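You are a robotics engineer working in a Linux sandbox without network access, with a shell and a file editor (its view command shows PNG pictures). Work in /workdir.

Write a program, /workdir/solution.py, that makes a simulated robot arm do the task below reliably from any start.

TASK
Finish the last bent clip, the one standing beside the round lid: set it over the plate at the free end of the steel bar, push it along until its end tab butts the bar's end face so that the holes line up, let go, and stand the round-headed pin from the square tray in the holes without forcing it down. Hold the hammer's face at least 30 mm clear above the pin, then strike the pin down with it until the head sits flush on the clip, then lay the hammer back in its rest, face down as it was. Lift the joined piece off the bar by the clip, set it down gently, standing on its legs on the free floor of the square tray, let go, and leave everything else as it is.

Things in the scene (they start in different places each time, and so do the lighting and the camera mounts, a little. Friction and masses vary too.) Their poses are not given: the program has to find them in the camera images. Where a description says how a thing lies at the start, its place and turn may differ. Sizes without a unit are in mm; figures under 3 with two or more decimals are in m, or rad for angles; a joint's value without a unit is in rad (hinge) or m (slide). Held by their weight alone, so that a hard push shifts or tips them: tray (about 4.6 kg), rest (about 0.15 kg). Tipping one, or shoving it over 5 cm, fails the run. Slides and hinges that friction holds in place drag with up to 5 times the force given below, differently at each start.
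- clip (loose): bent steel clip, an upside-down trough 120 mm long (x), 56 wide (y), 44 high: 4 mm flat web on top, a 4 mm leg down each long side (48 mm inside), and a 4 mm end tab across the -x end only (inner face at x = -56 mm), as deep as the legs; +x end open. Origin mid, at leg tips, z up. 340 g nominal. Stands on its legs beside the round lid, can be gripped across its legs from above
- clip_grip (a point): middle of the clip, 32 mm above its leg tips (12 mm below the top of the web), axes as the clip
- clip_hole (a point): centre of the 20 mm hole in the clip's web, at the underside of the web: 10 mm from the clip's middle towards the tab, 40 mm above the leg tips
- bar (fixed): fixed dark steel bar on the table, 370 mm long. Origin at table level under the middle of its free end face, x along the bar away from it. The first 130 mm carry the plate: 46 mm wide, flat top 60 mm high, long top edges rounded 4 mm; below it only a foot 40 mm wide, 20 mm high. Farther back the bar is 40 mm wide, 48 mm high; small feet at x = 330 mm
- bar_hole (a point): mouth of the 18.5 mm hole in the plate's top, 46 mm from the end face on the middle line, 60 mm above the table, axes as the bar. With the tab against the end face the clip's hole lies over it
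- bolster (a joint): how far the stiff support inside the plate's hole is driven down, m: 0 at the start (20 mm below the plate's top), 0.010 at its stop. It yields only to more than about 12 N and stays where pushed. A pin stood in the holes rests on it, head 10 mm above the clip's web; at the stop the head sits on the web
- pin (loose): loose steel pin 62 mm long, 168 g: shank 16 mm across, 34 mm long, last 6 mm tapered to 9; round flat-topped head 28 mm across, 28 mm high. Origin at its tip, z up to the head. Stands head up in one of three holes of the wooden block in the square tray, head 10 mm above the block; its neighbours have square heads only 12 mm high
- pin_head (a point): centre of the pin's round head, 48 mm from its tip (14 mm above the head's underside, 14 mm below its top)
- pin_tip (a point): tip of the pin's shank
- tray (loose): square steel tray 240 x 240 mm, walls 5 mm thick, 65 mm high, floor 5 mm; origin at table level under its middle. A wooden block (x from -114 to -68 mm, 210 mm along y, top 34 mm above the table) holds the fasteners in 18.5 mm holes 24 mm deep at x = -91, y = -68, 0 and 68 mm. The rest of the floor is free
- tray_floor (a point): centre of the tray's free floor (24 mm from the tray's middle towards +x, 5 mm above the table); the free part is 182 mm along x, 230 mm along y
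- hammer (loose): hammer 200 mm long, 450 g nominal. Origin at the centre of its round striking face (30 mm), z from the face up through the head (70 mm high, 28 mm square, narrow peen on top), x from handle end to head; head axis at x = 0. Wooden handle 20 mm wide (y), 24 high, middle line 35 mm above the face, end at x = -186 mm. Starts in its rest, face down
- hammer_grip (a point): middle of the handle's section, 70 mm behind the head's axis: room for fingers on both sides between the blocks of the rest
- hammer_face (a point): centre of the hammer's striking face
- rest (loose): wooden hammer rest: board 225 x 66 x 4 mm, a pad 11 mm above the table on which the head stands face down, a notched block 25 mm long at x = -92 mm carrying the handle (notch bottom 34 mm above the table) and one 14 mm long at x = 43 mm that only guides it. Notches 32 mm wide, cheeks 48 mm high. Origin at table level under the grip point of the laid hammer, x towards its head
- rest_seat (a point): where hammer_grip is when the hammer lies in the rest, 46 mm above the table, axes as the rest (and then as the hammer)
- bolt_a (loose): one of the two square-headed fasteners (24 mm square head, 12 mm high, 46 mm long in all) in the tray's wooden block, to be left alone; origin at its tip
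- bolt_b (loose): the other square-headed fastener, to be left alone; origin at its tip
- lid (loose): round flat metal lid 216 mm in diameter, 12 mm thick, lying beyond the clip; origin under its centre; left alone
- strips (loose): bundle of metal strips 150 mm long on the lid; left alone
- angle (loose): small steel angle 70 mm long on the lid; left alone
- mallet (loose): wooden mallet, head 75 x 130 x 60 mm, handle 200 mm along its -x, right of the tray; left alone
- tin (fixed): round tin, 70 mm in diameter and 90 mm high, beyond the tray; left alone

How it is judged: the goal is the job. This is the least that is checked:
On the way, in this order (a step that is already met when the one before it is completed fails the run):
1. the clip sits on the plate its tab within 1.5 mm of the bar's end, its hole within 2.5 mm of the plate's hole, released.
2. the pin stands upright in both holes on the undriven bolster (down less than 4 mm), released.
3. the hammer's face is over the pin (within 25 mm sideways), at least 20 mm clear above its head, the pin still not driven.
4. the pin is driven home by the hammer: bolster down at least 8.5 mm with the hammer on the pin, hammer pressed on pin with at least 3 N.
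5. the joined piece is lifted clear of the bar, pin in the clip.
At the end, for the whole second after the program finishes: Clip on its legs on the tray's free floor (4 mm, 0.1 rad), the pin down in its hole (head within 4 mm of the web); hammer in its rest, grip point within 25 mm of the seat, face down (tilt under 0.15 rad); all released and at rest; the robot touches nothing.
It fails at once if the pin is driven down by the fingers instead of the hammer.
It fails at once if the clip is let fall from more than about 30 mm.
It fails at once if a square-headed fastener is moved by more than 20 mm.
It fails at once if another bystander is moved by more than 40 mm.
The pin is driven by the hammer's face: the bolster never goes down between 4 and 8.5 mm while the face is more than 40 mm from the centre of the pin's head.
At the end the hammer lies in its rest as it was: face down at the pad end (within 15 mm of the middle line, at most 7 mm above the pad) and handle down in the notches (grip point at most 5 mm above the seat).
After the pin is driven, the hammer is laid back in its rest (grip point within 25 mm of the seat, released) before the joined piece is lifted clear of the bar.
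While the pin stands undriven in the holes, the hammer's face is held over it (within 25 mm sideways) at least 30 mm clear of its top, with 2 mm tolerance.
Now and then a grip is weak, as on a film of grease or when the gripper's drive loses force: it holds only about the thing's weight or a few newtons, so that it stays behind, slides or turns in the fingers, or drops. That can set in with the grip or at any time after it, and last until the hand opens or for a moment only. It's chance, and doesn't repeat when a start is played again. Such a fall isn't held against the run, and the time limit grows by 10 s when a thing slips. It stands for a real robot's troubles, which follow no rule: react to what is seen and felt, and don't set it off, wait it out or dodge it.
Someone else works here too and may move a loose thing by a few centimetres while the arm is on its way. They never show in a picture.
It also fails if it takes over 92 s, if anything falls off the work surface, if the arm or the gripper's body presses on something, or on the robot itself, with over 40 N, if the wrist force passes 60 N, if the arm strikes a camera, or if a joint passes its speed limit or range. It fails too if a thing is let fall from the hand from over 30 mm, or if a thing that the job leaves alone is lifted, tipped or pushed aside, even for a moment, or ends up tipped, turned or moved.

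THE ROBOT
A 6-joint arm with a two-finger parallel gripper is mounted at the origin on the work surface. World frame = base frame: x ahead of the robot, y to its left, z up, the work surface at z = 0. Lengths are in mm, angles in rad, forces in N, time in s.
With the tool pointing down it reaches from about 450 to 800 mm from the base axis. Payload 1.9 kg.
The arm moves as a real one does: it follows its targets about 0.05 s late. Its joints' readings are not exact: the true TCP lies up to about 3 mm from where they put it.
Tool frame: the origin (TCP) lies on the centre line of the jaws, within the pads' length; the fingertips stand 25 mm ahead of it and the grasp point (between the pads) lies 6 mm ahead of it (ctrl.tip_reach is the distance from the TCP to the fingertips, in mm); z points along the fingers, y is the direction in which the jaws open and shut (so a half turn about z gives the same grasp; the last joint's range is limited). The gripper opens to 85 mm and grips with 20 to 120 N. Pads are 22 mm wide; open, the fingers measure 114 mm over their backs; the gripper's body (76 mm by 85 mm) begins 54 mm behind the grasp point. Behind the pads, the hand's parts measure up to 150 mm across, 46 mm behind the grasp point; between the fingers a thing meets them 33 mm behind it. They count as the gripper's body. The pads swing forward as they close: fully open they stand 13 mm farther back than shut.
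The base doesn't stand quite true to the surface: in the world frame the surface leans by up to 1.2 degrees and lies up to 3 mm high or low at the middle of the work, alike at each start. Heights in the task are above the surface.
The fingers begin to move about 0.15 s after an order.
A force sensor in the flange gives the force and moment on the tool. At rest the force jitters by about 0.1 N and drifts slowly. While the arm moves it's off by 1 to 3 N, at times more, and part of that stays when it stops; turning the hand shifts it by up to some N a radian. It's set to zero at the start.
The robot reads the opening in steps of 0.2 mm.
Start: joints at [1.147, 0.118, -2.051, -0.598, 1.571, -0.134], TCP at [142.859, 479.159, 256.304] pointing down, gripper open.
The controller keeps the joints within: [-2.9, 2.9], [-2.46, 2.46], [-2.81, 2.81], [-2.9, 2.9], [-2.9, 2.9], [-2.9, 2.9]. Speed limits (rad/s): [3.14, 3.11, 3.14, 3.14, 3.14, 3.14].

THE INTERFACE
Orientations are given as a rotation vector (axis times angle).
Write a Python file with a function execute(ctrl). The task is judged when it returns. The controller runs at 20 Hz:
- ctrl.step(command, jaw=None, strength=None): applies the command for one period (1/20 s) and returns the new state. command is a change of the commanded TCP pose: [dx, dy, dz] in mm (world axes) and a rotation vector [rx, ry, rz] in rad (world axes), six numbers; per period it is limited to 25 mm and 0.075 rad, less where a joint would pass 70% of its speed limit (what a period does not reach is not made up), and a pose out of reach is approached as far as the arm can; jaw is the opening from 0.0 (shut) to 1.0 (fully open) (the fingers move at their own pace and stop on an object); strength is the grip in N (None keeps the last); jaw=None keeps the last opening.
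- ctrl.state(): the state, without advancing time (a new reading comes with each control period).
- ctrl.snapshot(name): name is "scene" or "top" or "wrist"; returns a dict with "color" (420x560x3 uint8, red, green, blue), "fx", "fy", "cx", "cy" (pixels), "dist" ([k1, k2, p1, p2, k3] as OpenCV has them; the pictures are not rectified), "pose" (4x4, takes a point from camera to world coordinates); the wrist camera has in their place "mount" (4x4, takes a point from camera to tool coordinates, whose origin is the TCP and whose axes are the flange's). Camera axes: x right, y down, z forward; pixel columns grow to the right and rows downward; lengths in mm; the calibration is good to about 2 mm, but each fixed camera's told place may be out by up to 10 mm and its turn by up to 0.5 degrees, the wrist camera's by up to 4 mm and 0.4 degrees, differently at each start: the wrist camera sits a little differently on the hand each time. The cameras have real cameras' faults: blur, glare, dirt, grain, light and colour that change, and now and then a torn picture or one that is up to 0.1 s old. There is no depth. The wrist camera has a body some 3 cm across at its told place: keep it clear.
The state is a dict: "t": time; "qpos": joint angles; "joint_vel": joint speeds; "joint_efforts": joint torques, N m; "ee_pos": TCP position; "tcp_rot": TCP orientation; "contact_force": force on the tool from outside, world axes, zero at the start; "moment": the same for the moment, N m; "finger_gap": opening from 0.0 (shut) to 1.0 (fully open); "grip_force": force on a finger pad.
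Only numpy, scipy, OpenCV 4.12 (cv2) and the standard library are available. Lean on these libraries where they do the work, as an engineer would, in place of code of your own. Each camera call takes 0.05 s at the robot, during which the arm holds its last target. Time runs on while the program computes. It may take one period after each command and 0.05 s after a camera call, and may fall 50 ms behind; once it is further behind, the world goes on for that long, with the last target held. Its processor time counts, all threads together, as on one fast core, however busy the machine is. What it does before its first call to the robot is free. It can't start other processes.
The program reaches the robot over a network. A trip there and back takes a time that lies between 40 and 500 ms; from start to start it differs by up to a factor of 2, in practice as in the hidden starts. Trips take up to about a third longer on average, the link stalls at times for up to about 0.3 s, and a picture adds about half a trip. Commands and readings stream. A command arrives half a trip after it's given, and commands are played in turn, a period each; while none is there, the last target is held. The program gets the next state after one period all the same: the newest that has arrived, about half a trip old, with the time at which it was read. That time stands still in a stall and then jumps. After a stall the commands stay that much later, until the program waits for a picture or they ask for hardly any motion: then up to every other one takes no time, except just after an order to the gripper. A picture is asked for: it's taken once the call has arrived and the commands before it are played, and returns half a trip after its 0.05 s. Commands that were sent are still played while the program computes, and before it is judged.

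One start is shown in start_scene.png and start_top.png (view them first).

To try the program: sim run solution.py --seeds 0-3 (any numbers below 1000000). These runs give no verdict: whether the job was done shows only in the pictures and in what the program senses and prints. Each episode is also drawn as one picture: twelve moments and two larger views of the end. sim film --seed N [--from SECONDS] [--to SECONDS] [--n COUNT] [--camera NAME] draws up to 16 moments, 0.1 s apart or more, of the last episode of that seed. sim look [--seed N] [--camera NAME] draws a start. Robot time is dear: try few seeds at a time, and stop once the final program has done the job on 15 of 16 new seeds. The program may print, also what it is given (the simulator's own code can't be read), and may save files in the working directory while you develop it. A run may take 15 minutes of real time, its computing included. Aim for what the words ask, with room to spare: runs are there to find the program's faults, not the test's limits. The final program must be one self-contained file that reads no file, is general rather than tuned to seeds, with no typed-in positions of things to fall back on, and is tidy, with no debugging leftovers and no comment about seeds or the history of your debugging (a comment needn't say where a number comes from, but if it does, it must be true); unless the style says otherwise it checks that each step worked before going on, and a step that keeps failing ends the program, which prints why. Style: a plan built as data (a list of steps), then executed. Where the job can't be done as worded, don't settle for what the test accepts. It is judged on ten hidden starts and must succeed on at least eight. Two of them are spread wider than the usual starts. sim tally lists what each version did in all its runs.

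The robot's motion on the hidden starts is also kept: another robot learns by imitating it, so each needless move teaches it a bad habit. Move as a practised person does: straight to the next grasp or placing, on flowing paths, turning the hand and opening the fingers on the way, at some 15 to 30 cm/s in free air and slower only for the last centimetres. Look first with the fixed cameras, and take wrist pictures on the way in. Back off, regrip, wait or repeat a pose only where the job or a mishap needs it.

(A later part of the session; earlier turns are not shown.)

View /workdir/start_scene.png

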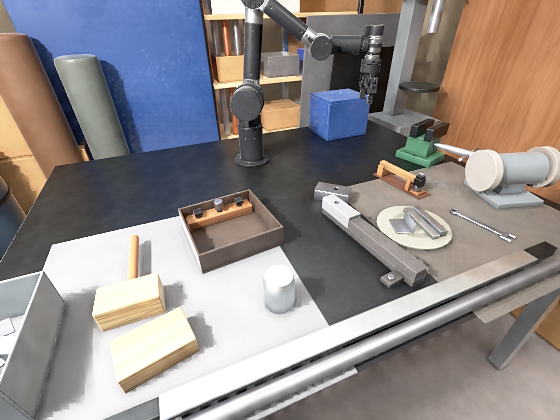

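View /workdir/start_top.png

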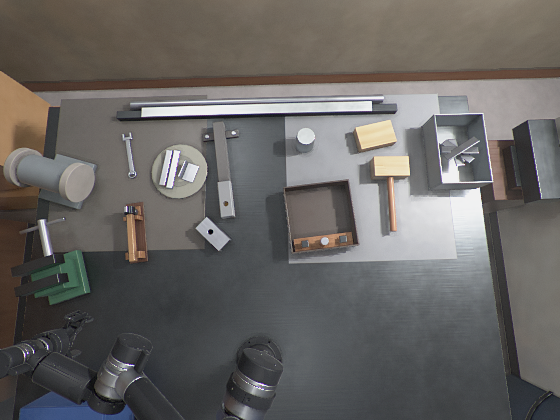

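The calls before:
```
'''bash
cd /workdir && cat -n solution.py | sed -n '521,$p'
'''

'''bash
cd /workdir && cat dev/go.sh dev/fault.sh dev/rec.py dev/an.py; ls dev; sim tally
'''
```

```text
   521	        """What read(view) finds, less the quality that ends its answer; poor pictures are taken again."""
   522	        answers = []
   523	        while len(answers) < 3 and not (answers and answers[-1][-1] >= good):
   524	            answers.append(read(self.look()))
   525	        *found, quality = best_of(answers)
   526	        require(quality >= enough, why)
   527	        return found[0] if len(found) == 1 else found
   528	
   529	    def calibrate(self):
   530	        """Correct the wrist camera's told place by the outline of the open hand."""
   531	        shot = self.ctrl.snapshot("wrist")
   532	        told = FLIP @ np.array(shot["mount"])
   533	        view = View(shot, told)
   534	        hand, quality = best_of(fit(view, HAND, frame((x, y, 0)), (2, 2, 2, 0.003, 0.003, 0.003), (8, 5, 3, 2),
   535	                                    told[:3, 3]) for x in (-2, 2) for y in (-2, 2))
   536	        require(quality > 0.45, "the wrist camera does not show the hand")
   537	        self.mount = inv(hand) @ told
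   538	
   539	
   540	# ---------------------------------------------------------------- the job
   541	
   542	# Where the hand takes each thing, and where the things belong.
   543	CLIP_GRIP, PIECE_GRIP = frame((-4, 0, 30)), frame((-6, 0, 42))
   544	PIN_GRIP, HAMMER_GRIP = frame((0, 0, 55)), frame((-52, 0, 38))
   545	CLIP_ON_BAR, PIN_ON_BAR, PIN_IN_PIECE = frame((56, 0, 20)), frame((46, 0, 40)), frame((-10, 0, 10))
   546	HAMMER_IN_REST, PIECE_IN_TRAY = frame((70, 0, 11)), frame((24, 0, 5))
   547	SLOTS = [frame((-91, y, 10)) for y in (-68, 0, 68)]
   548	CLIP_WIDTH, PIN_WIDTH, HANDLE_WIDTH, PIN_LENGTH, PIN_TRAVEL = 56, 28, 20, 62, 10
   549	FINGER_ROOM = 20
   550	
   551	
   552	def level(T, z):
   553	    """The pose set upright at height z."""
   554	    return frame((T[0, 3], T[1, 3], z), yaw_of(T))
   555	
   556	
   557	def offset(T, reference):
   558	    return (inv(reference) @ T)[:3, 3]
   559	
   560	
   561	class Job:
   562	    """What is known about the things, and the steps of the plan."""
   563	
   564	    def __init__(self, ctrl):
   565	        self.ctrl, self.arm = ctrl, Arm(ctrl)
   566	        self.clip = self.bar = self.tray = self.rest = self.pin = self.hammer = None
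   567	        self.held = None      # pose of the held thing in the hand
   568	        self.driven = False
   569	
   570	    # ---- shared moves
   571	
   572	    def carry(self, pose):
   573	        """Hand pose that brings the held thing to this pose."""
   574	        return pose @ inv(self.held)
   575	
   576	    def take(self, thing, grip, width, strength, clear):
   577	        """Come down on a thing from the pose it was looked at from (`clear` above the grip) and grip it."""
   578	        arm = self.arm
   579	        blocked = arm.touch([(shifted(grip, z=clear), BRISK), (grip, 1.3 * GENTLE)], -UP, 14)
   580	        require(not blocked, "the fingers met something on the way down")
   581	        arm.grip(width, strength)
   582	        x, _, z = offset(thing, arm.pose)
   583	        skew = yaw_of(inv(grip) @ thing)
   584	        self.held = frame(yaw=skew) @ frame((x, 0, z))
   585	
   586	    def let_go(self, width, rise):
   587	        self.arm.release(min(max(width, self.arm.gap) + FINGER_ROOM, OPEN))
   588	        self.held = None
   589	        self.arm.move((shifted(self.arm.target, z=rise), BRISK))
   590	
   591	    def lower(self, seat, legs, force):
   592	        """Lower the held thing onto its seat by way of (height, speed) legs. How far above it did it stop?"""
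   593	        hand = self.carry(seat)
   594	        self.arm.touch([(above(hand, z), speed) for z, speed in (*legs, (-3, CREEP))], -UP, force)
   595	        return self.arm.pose[2, 3] - hand[2, 3]
   596	
   597	    def see_held_and(self, model, other, guess, half, turn, why):
   598	        """One picture for the held thing's place in the hand and for the thing it goes to."""
   599	        arm = self.arm
   600	
   601	        def read(view):
   602	            held, quality = locate_in_hand(view, model, arm.pose, self.held)
   603	            view.block(arm.pose @ held, model.boxes)
   604	            pose, other_quality = locate(view, other, guess, half, turn)
   605	            return held, pose, min(quality, other_quality)
   606	
   607	        self.held, pose = arm.see(read, 0.6, 0.4, why)
   608	        return pose
   609	
   610	    def brightest_slot(self, view):
   611	        spot = np.r_[circle(0, 0, PIN_LENGTH, 4)[0], circle(0, 0, PIN_LENGTH, 9)[0]]
   612	        return max((self.tray @ slot for slot in SLOTS),
   613	                   key=lambda T: view.sample(view.rgb, view.project(T, spot))[:, 2].mean())
   614	
   615	    def find_fallen(self, model, guess):
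   616	        """Look from higher up for a clip, with or without its pin, that is not where it was expected."""
   617	        arm = self.arm
   618	        arm.move((frame((*guess[:2, 3], 200), base_angle(guess)), FAST))
   619	
   620	        def read(view):
   621	            on_bar = locate(view, model, self.bar @ CLIP_ON_BAR, 50, 8, FALLEN)
   622	            view.block(self.bar, PLATE_BOX)
   623	            return best_of([on_bar, *(locate(view, model, level(guess, z), 130, 180, FALLEN) for z in (0, 20))])
   624	
   625	        return arm.see(read, 0.7, 0.55, "the clip is nowhere to be seen standing on its legs")
   626	
   627	    def find_clip(self, model, grip):
   628	        """Go above the clip, with or without its pin, and see where exactly it stands."""
   629	        arm = self.arm
   630	        for doubt in (STANDING, FALLEN):
   631	            askew = abs(wrist_angle(self.clip)) > WRIST_RANGE
   632	            arm.jaw = OPEN if askew else CLIP_WIDTH + FINGER_ROOM
   633	            arm.move((arm.within_range(shifted(self.clip @ grip, z=75)), FAST))
   634	            try:
   635	                self.clip = arm.see(lambda view: locate(view, model, self.clip, doubt=doubt), 0.75, 0.6, "no clip there")
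   636	                return
   637	            except Trouble:
   638	                self.clip = self.find_fallen(model, self.clip)
   639	        raise Trouble("the clip does not show clearly enough to grip it")
   640	
   641	    # ---- the steps
   642	
   643	    def survey(self):
   644	        self.arm.calibrate()
   645	        shot = self.ctrl.snapshot("top")
   646	        view = View(shot, inv(SURFACE) @ shot["pose"])
   647	        within_reach = frame((530, 0, 0)), (280, 640)
   648	        found = []
   649	        for name, model, yaws in (("bar", BAR, fan(45, 3)), ("tray", TRAY, fan(48, 4)),
   650	                                  ("hammer", FULL_REST, fan(60, 4)), ("clip", CLIP, fan(176, 8))):
   651	            rough, score = search(view, model, *within_reach, yaws, 5)
   652	            require(score > 0.35, f"the {name} does not show in the top picture")
   653	            found.append(fit(view, model, rough, (5, 5, 0, 0, 0, 0.05), (3, 2))[0])
   654	            if model is BAR:
   655	                view.block(found[0], PLATE_BOX)
   656	        self.bar, self.tray, self.rest, self.clip = found
   657	        self.pin = self.brightest_slot(view)
   658	
   659	    def pick_clip(self):
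   660	        arm = self.arm
   661	        self.find_clip(CLIP, CLIP_GRIP)
   662	        self.take(self.clip, arm.within_range(self.clip @ CLIP_GRIP), CLIP_WIDTH, 40, 42)
   663	        arm.way_out = [(shifted(arm.target, z=70), BRISK)]
   664	
   665	    def fit_clip(self):
   666	        arm = self.arm
   667	        arm.move((self.carry(shifted(self.bar, 49, 64, 80)), FAST))
   668	        self.bar = self.see_held_and(CLIP, PLATE, self.bar, 30, 4, "the held clip or the plate does not show")
   669	        seat = self.bar @ CLIP_ON_BAR
   670	        short = shifted(seat, x=-7)
   671	        left = self.lower(short, [(58, BRISK), (45, GENTLE), (35, 1.3 * SLOW), (4, GENTLE)], 6)
   672	        if 2 < left < 12:   # it may have pitched in the fingers and landed on one end
   673	            left = self.lower(short, [], 10)
   674	        if left > 4:
   675	            arm.way_out = [(above(arm.target, 60 - left), GENTLE)]
   676	            raise Trouble("the clip does not go down over the plate")
   677	        start = above(arm.target, 0.5)
   678	        along = seat[:3, 0]
   679	        arm.touch([(frame(along * x) @ start, speed) for x, speed in ((0, SLOW), (4.5, SLOW), (10.5, CREEP))], along, 7)
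   680	        self.clip = seat
   681	        self.let_go(CLIP_WIDTH, 65)
   682	        self.clip = arm.see(lambda view: locate(view, CLIP, seat, 30, 8, (3, 2, 2, 0.01, 0.01, 0.02)), 0.75, 0.55,
   683	                            "the clip does not show on the bar")
   684	        require((abs(offset(self.clip, seat)) < (1.4, 2.5, 3)).all() and tilt_of(self.clip) < 0.04,
   685	                "the clip's tab is not against the bar's end")
   686	
   687	    def pick_pin(self):
   688	        arm = self.arm
   689	        arm.jaw = PIN_WIDTH + FINGER_ROOM
   690	        arm.move((shifted(self.pin @ PIN_GRIP, z=68), FAST))
   691	
   692	        def read(view):
   693	            self.tray, quality = locate(view, TRAY_NEAR, self.tray, 60, 16)
   694	            pin, pin_quality = best_of(locate(view, PIN_TOP, self.tray @ slot, 10, 0, (2, 2, 0.3, 0, 0, 0))
   695	                                       for slot in SLOTS)
   696	            return pin, min(quality, pin_quality)
   697	
   698	        self.pin = arm.see(read, 0.65, 0.45, "the pin does not show in its block")
   699	        self.take(self.pin, self.pin @ PIN_GRIP, PIN_WIDTH, 40, 45)
   700	        arm.way_out = [(shifted(arm.target, z=22), 0.8 * GENTLE), (shifted(arm.target, z=78), BRISK)]
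   701	
   702	    def stand_pin(self):
   703	        arm = self.arm
   704	        seat = self.bar @ PIN_ON_BAR
   705	        seat[:2, 3] = (seat[:2, 3] + (self.clip @ PIN_IN_PIECE)[:2, 3]) / 2
   706	        arm.move((self.carry(above(seat, 48)), FAST))
   707	        self.held = arm.see(lambda view: locate_in_hand(view, HELD_PIN, arm.pose, self.held, 0.7), 0.45, 0.0, "")
   708	        left = self.lower(seat, [(31, GENTLE), (3, SLOW)], 3)
   709	        if left > 14:
   710	            arm.way_out = [(above(arm.target, 48 - left), GENTLE)]
   711	            raise Trouble("the pin does not go into the holes")
   712	        self.pin = seat
   713	        self.let_go(PIN_WIDTH, 60)
   714	        self.pin = arm.see(lambda view: fit(view, PIN, seat, (1.5, 1.5, 1.5, 0, 0, 0)), 0.5, 0.3,
   715	                           "the pin does not stand in the holes")
   716	
   717	    def see_hammer_in_rest(self, why):
   718	        def read(view):
   719	            rough, _ = search(view, FULL_REST, self.rest, (60, 60), fan(24, 3), 2.5)
   720	            hammer, quality = locate(view, HAMMER, rough @ HAMMER_IN_REST, 25, 8)
   721	            view.block(hammer, HAMMER.boxes)
   722	            rest, rest_quality = locate(view, REST, rough, 25, 8)
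   723	            return hammer, rest, min(quality, rest_quality)
   724	
   725	        self.hammer, self.rest = self.arm.see(read, 0.6, 0.45, why)
   726	
   727	    def pick_hammer(self):
   728	        arm = self.arm
   729	        arm.jaw = HANDLE_WIDTH + FINGER_ROOM + 6
   730	        arm.move((shifted(self.rest @ HAMMER_IN_REST @ HAMMER_GRIP, x=-15, z=82), FAST))
   731	        self.see_hammer_in_rest("the hammer does not show in its rest")
   732	        ahead = max(offset(self.hammer, self.rest @ HAMMER_IN_REST)[0], 0)   # keep off the guide block
   733	        self.take(self.hammer, shifted(self.hammer @ HAMMER_GRIP, x=-ahead), HANDLE_WIDTH, 120, 45)
   734	        arm.way_out = [(shifted(arm.target, z=25), GENTLE), (shifted(arm.target, z=75), BRISK)]
   735	
   736	    def strike(self):
   737	        if self.driven:
   738	            return
   739	        arm = self.arm
   740	        top = above(self.bar @ PIN_ON_BAR, PIN_LENGTH)
   741	        top = frame(top[:3, 3], base_angle(top) - 0.75)   # handle towards the rest, hand well within reach
   742	
   743	        def see_hammer():
   744	            return arm.see(lambda view: locate_in_hand(view, HAMMER, arm.pose, self.held), 0.55, 0.35,
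   745	                           "the held hammer does not show")
   746	
   747	        arm.move((self.carry(above(top, 44)), FAST))
   748	        gripped, self.held = self.held, see_hammer()
   749	        require(tilt_of(self.held) < 0.12 and norm(offset(self.held, gripped)) < 7, "the hammer has slipped in the fingers")
   750	        depth = PIN_TRAVEL + 2.5
   751	        for _ in range(4):
   752	            lowest, force = arm.blow(self.carry(above(top, -depth)))
   753	            arm.move((self.carry(above(top, 12)), FAST))
   754	            self.held = see_hammer()
   755	            proud = offset(lowest @ self.held, top)[2] + PIN_TRAVEL
   756	            print("blow", round(force, 1), round(proud, 2), round(tilt_of(self.held), 3))
   757	            if force > 12 and proud < (0.3 if force > 25 else -1):
   758	                self.driven = True
   759	                return
   760	            require(force > 10 and tilt_of(self.held) < 0.35, "the hammer gives way in the fingers")
   761	            depth += np.clip(proud + 1, 1.5, 3)
   762	        raise Trouble("the pin does not go down")
   763	
   764	    def lay_hammer(self):
   765	        arm = self.arm
   766	        arm.way_out = arm.way_out or [(above(arm.target, 15), BRISK)]
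   767	        arm.move((self.carry(shifted(self.rest @ HAMMER_IN_REST, y=-45, z=70)), FAST))
   768	        self.rest = self.see_held_and(HAMMER, REST, self.rest, 60, 24, "the held hammer or its rest does not show")
   769	        seat = self.rest @ HAMMER_IN_REST
   770	        left = self.lower(seat, [(50, BRISK), (5, GENTLE)], 6)
   771	        if left > 10:
   772	            arm.way_out = [(above(arm.target, 70 - left), GENTLE)]
   773	            raise Trouble("the hammer does not go into its rest")
   774	        self.let_go(HANDLE_WIDTH + 6, 80)
   775	        self.see_hammer_in_rest("the hammer does not show in its rest")
   776	        require((abs(offset(self.hammer, self.rest @ HAMMER_IN_REST)) < (12, 9, 4)).all(),
   777	                "the hammer does not lie properly in its rest")
   778	
   779	    def piece_is_in_tray(self):
   780	        corners = apply(inv(self.tray) @ self.clip, [(x, y, 0) for x in (-60, 60) for y in (-28, 28)])
   781	        return (abs(corners - PIECE_IN_TRAY[:3, 3]) < (92, 116, 3.5)).all()
   782	
   783	    def pick_piece(self):
   784	        arm = self.arm
   785	        self.find_clip(PIECE, PIECE_GRIP)
   786	        if not self.piece_is_in_tray():
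   787	            self.take(self.clip, arm.within_range(self.clip @ PIECE_GRIP), CLIP_WIDTH, 40, 45)
   788	            arm.way_out = [(above(arm.target, 32), GENTLE), (above(arm.target, 92 - self.clip[2, 3]), 1.4 * GENTLE)]
   789	
   790	    def set_down_piece(self):
   791	        arm = self.arm
   792	        if self.held is not None:
   793	            arm.move((self.carry(above(self.tray @ PIECE_IN_TRAY, 84)), FAST))
   794	            self.tray = self.see_held_and(PIECE, TRAY_NEAR, self.tray, 60, 16, "the held piece or the tray does not show")
   795	            seat = self.tray @ PIECE_IN_TRAY
   796	            left = self.lower(seat, [(62, BRISK), (25, BRISK), (5, GENTLE)], 6)
   797	            if left > 20:
   798	                arm.way_out = [(above(arm.target, 84 - left), GENTLE)]
   799	                raise Trouble("the piece does not reach the tray's floor")
   800	            self.clip = seat
   801	            self.let_go(CLIP_WIDTH, 70)
   802	
   803	        def read(view):
   804	            piece, quality = locate(view, PIECE, self.clip, 30, 8, (3, 3, 1.5, 0.01, 0.01, 0.03))
   805	            _, pin_quality = fit(view, PIN, piece @ PIN_IN_PIECE, (1.5, 1.5, 1.5, 0, 0, 0))
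   806	            return piece, min(quality, pin_quality + 0.25)
   807	
   808	        self.clip = arm.see(read, 0.7, 0.5, "the piece does not show in the tray with its pin")
   809	        require(self.piece_is_in_tray(), "the piece does not stand on the tray's floor")
   810	
   811	    # ---- after a mishap
   812	
   813	    def recover(self, step):
   814	        """Note where a lost thing should be, and make the hand free to go on."""
   815	        arm = self.arm
   816	        if self.held is not None and step.thing:
   817	            now, before = arm.pose @ self.held, getattr(self, step.thing)
   818	            if norm(now[:2, 3] - before[:2, 3]) > 30:
   819	                setattr(self, step.thing, level(now, 0))
   820	        self.held = None
   821	        arm.release(max(arm.jaw, min(arm.gap + 2 * FINGER_ROOM, OPEN) if arm.gap > arm.jaw + 1 else arm.gap + 24))
   822	        arm.way_out = [(above(arm.target, 125 - arm.aim[2]), BRISK)] if arm.aim[2] < 125 else []
   823	
   824	
   825	# name, action, the thing it handles, where to start again with an empty hand, and how to empty the hand
   826	Step = namedtuple("Step", "name action thing restart put_back", defaults=(None, None, None))
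   827	
   828	PLAN = [
   829	    Step("survey", Job.survey),
   830	    Step("pick up the clip", Job.pick_clip, "clip"),
   831	    Step("fit the clip on the bar", Job.fit_clip, "clip", "pick up the clip"),
   832	    Step("pick up the pin", Job.pick_pin, "pin"),
   833	    Step("stand the pin in the holes", Job.stand_pin, "pin", "pick up the pin"),
   834	    Step("pick up the hammer", Job.pick_hammer, "hammer"),
   835	    Step("strike the pin home", Job.strike, "hammer", "pick up the hammer", Job.lay_hammer),
   836	    Step("lay the hammer in its rest", Job.lay_hammer, "hammer", "pick up the hammer"),
   837	    Step("pick up the joined piece", Job.pick_piece, "clip"),
   838	    Step("set the piece down in the tray", Job.set_down_piece, "clip", "pick up the joined piece"),
   839	]
   840	MOST_TRIES = 4
   841	
   842	
   843	def execute(ctrl):
   844	    job = Job(ctrl)
   845	    names = [step.name for step in PLAN]
   846	    failures = dict.fromkeys(names, 0)
   847	    queue = deque(PLAN)
   848	    while queue:
   849	        step = queue.popleft()
   850	        try:
   851	            step.action(job)
   852	        except Trouble as trouble:
   853	            failures[step.name] += 1
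   854	            print(f"{job.arm.state['t']:.1f} s, {step.name}: {trouble}")
   855	            if failures[step.name] >= MOST_TRIES:
   856	                print(f"Giving up: could not {step.name} in {MOST_TRIES} tries.")
   857	                return
   858	            again = PLAN[names.index(step.restart or step.name):]
   859	            if job.arm.held_width is None:
   860	                job.recover(step)
   861	                queue = deque(again)
   862	            elif step.put_back:
   863	                queue = deque([step._replace(action=step.put_back, put_back=None), *again])
   864	            else:
   865	                queue.appendleft(step)
   866	    print(f"Done after {job.arm.state['t']:.1f} s.")
```

```text
cd /workdir; cat ${3:-solution.py} dev/rec.py > dev/_s.py; python3 dev/run.py dev/_s.py $1 $2 | grep -v -e FILE -e 'drawn' -e 'printed:'
cd /workdir; (cat solution.py; echo "FAULTS=$3") > dev/x2.py; bash dev/go.sh $1 $2 dev/x2.py

# ---- dev recorder
import pickle as _pk, time as _tm, traceback as _tb, sys as _sys
FAULTS=globals().get('FAULTS')
class _Rec:
    def __init__(s,c):
        s.c=c; s.tip_reach=c.tip_reach; s.n=0; s.ns=-1
        s.name='data/tmp_%d.pkl'%(_tm.time()*1e6); s.f=open(s.name,'wb'); print('FILE',s.name)
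    def put(s,*a): _pk.dump(a,s.f); s.f.flush()
    def state(s): return s.c.state()
    def step(s,cmd,jaw=None,strength=None):
        if FAULTS:
            who=_who(); f=s.__dict__.setdefault('fault',FAULTS[int(_tm.time()*1e6)%len(FAULTS)]); name,delay,dur,width=f
            if name in who and 'k' not in s.__dict__: s.k=s.n+delay*20; print('FAULT',f,'at %.1f'%(s.c.state()['t']+delay))
            if 'k' in s.__dict__ and s.k<=s.n<s.k+dur*20:
                if jaw*85>width or s.c.state()['finger_gap']*85<width-5: s.k=-1e9
                else: jaw=width/85
        st=s.c.step(cmd,jaw=jaw,strength=strength); s.n+=1; s.put('step',np.array(cmd),jaw,strength,st,_who()); return st
    def snapshot(s,n):
        p=s.c.snapshot(n); s.ns+=1; s.put('snap',n,p,s.c.state(),s.n,_who()); return p
def _who():
    f=_sys._getframe(1); o=[]
    while f:
        if f.f_code.co_qualname.startswith(('Job.','Arm.')) and '<' not in f.f_code.co_qualname: o.append(f.f_code.co_name)
        f=f.f_back
    return '/'.join(o[::-1])
_R=None; _mute=False; _fit=fit; _touch=Arm.touch
def fit(view,model,T,*a,**k):
    r=_fit(view,model,T,*a,**k); name=[n for n,m in globals().items() if m is model][:1] or ['?']
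    if not _mute: _R.put('fit',name[0],_R.ns,view.pose,T,r[0],r[1],np.packbits(view.free),_who(),a,k)
    return r
_lih=locate_in_hand
def locate_in_hand(view,model,hand,held,*a):
    global _mute
    _mute=True; r=_lih(view,model,hand,held,*a); _mute=False
    _R.put('fit',[n for n,m in globals().items() if m is model][0],_R.ns,view.pose,hand@held,hand@r[0],r[1],np.packbits(view.free),_who(),'inhand',a); return r
def _t(self,*a,**k):
    r=_touch(self,*a,**k); _R.put('touch',r,self.pose,self.target,_R.n,_who()); return r
Arm.touch=_t
_exec=execute
def execute(ctrl):
    global _R
    _R=_Rec(ctrl)
    try: _exec(_R)
    except Exception: print(_tb.format_exc())
import sys,pickle; sys.path.insert(0,'/workdir')
from solution import *
import solution as SOL
np.set_printoptions(precision=2,suppress=True,linewidth=220)
def load(tag):
    f=open(f'/workdir/data/{tag}.pkl','rb'); D={k:[] for k in('step','snap','fit','touch','all')}
    while True:
        try: r=pickle.load(f)
        except Exception: break
        D[r[0]].append(r[1:]); D['all'].append(r)
    D['cmd']=D['snap'][0][2]['ee_pos']+np.cumsum([s[0][:3] for s in D['step']],0) if D['step'] else None
    return D
def hand(s): return inv(SURFACE)@frame(s['ee_pos'],rotvec=s['tcp_rot'])@FLIP
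def ps(T): return '%s yaw %.2f tilt %s'%(T[:3,3],np.degrees(yaw_of(T)),np.degrees(T[:2,2]))
def summary(D):
    for r in D['all']:
        if r[0]=='fit' and r[1]!='HAND' and r[8]!='survey':
            s=D['snap'][r[2]][2]
            print('%5.1f #%d %-28s %-9s q%.2f %s  d%s  inhand %s'%(s['t'],r[2],r[8][-28:],r[1],r[6],ps(r[5]),(inv(r[4])@r[5])[:3,3],ps(inv(hand(s))@r[5]) if norm((inv(hand(s))@r[5])[2,3])<66 else ''))
        if r[0]=='touch': print('%5.1f   touch'%D['step'][r[4]-1][3]['t'],r[1],r[5],r[2][:3,3],r[3][:3,3])
def steps(D,t0,t1):
    for c,s in zip(D['cmd'],D['step']):
        st=s[3]
        if t0<=st['t']<=t1: print('%.2f'%st['t'],c,st['ee_pos']-c,'F',st['contact_force'],'M',st['moment'],'gap %.1f gf %.0f'%(st['finger_gap']*85,st['grip_force']),s[4][-24:])
def sheet(D,out,ks=None,cols=4,sc=1.0,crop=None):
    ims=[]
    for k,(n,p,s,i,who) in enumerate(D['snap']):
        if (ks is None and k<2) or (ks is not None and k not in ks): continue
        v=View(p,np.eye(4)); im=v.rgb.astype('uint8')[...,::-1].copy(); im=cv2.resize(im,None,fx=sc,fy=sc,interpolation=cv2.INTER_CUBIC)
        for j,f in enumerate([f for f in D['fit'] if f[1]==k]):
            m=getattr(SOL,f[0],None)
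            if m is None: continue
            v.pose=f[2]; free=np.unpackbits(f[6]).reshape(420,560); at=v.project(f[4],m.points)
            u=(v.sample(free,at)>0)&~m.hides(m.points,(inv(f[4])@v.pose)[:3,3])
            for q in at[u]: cv2.circle(im,tuple(np.rint((q+.5)*sc-.5).astype(int)),0 if sc<1.5 else 1,[(0,0,255),(0,255,0),(255,0,255)][j%3],-1)
        if crop: x0,x1,y0,y1=(int(c*sc) for c in crop); im=im[y0:y1,x0:x1].copy()
        cv2.putText(im,'%d %.1f %s'%(k,s['t'],who.split('/')[0]),(3,14),0,.5,(0,255,255),1); ims.append(im)
    while len(ims)%cols: ims.append(ims[0]*0)
    cv2.imwrite(out,np.vstack([np.hstack(ims[i:i+cols]) for i in range(0,len(ims),cols)]))
def events(D):
    S=[s[3] for s in D['step']]; o=[]; last=-9
    for i in range(4,len(S)-1):
        if D['step'][i][1]==D['step'][i-12][1] and S[i-4]['grip_force']>15 and S[i]['grip_force']<.7*S[i-4]['grip_force'] and S[i]['t']>last+1:
            last=S[i]['t']; o.append('  DIP t=%.1f %s '%(last,D['step'][i][4])+' '.join('%.0f/%.1f'%(s['grip_force'],s['finger_gap']*85) for s in S[i-2:i+10]))
    F=np.array([s['contact_force'] for s in S]); n=norm(F-F[np.maximum(np.arange(len(F))-10,0)],axis=1); who=[s[4].split('/')[0] for s in D['step']]
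    o.append('  dF '+' '.join('%s:%.0f'%(w,max(n[i] for i in range(len(n)) if who[i]==w)) for w in dict.fromkeys(who)))
    print('\n'.join(o))
if __name__=='__main__':
    D=load(sys.argv[1])
    if len(sys.argv)>3: steps(D,float(sys.argv[2]),float(sys.argv[3]))
    else: summary(D); events(D); sheet(D,'/workdir/m.png',crop=(60,520,0,400))
_s.py
an.py
com.py
fault.sh
go.sh
hand.py
probe0.py
rec.py
run.py
survey.py
t1.py
t2.py
t3.py
t4.py
t5.py
t6.py
t7.py
vis.py
x1.py
version 1, dev/probe0.py: 2 runs, on seeds 0-1; peak wrist force 0 N, highest fall 0 mm, largest shift of a thing to be left alone 0 mm
version 2, dev/probe0.py: 24 runs, on seeds 0-23; peak wrist force 0 N, highest fall 0 mm, largest shift of a thing to be left alone 0 mm
version 3, dev/_s.py: 3 runs, on seeds 1-2,19; peak wrist force 61 N, highest fall 0 mm, largest shift of a thing to be left alone 0 mm
version 4, dev/_s.py: 1 runs, on seeds 1; peak wrist force 26 N, highest fall 0 mm, largest shift of a thing to be left alone 0 mm
version 5, dev/_s.py: 1 runs, on seeds 3; peak wrist force 26 N, highest fall 0 mm, largest shift of a thing to be left alone 0 mm
version 6, dev/_s.py: 5 runs, on seeds 2-3,7-9; peak wrist force 37 N, highest fall 3 mm, largest shift of a thing to be left alone 0 mm
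version 7, dev/_s.py: 3 runs, on seeds 4-6; peak wrist force 43 N, highest fall 3 mm, largest shift of a thing to be left alone 0 mm
version 8, dev/_s.py: 4 runs, on seeds 4,9-11; peak wrist force 34 N, highest fall 3 mm, largest shift of a thing to be left alone 0 mm
The program as it stands hasn't run.
```

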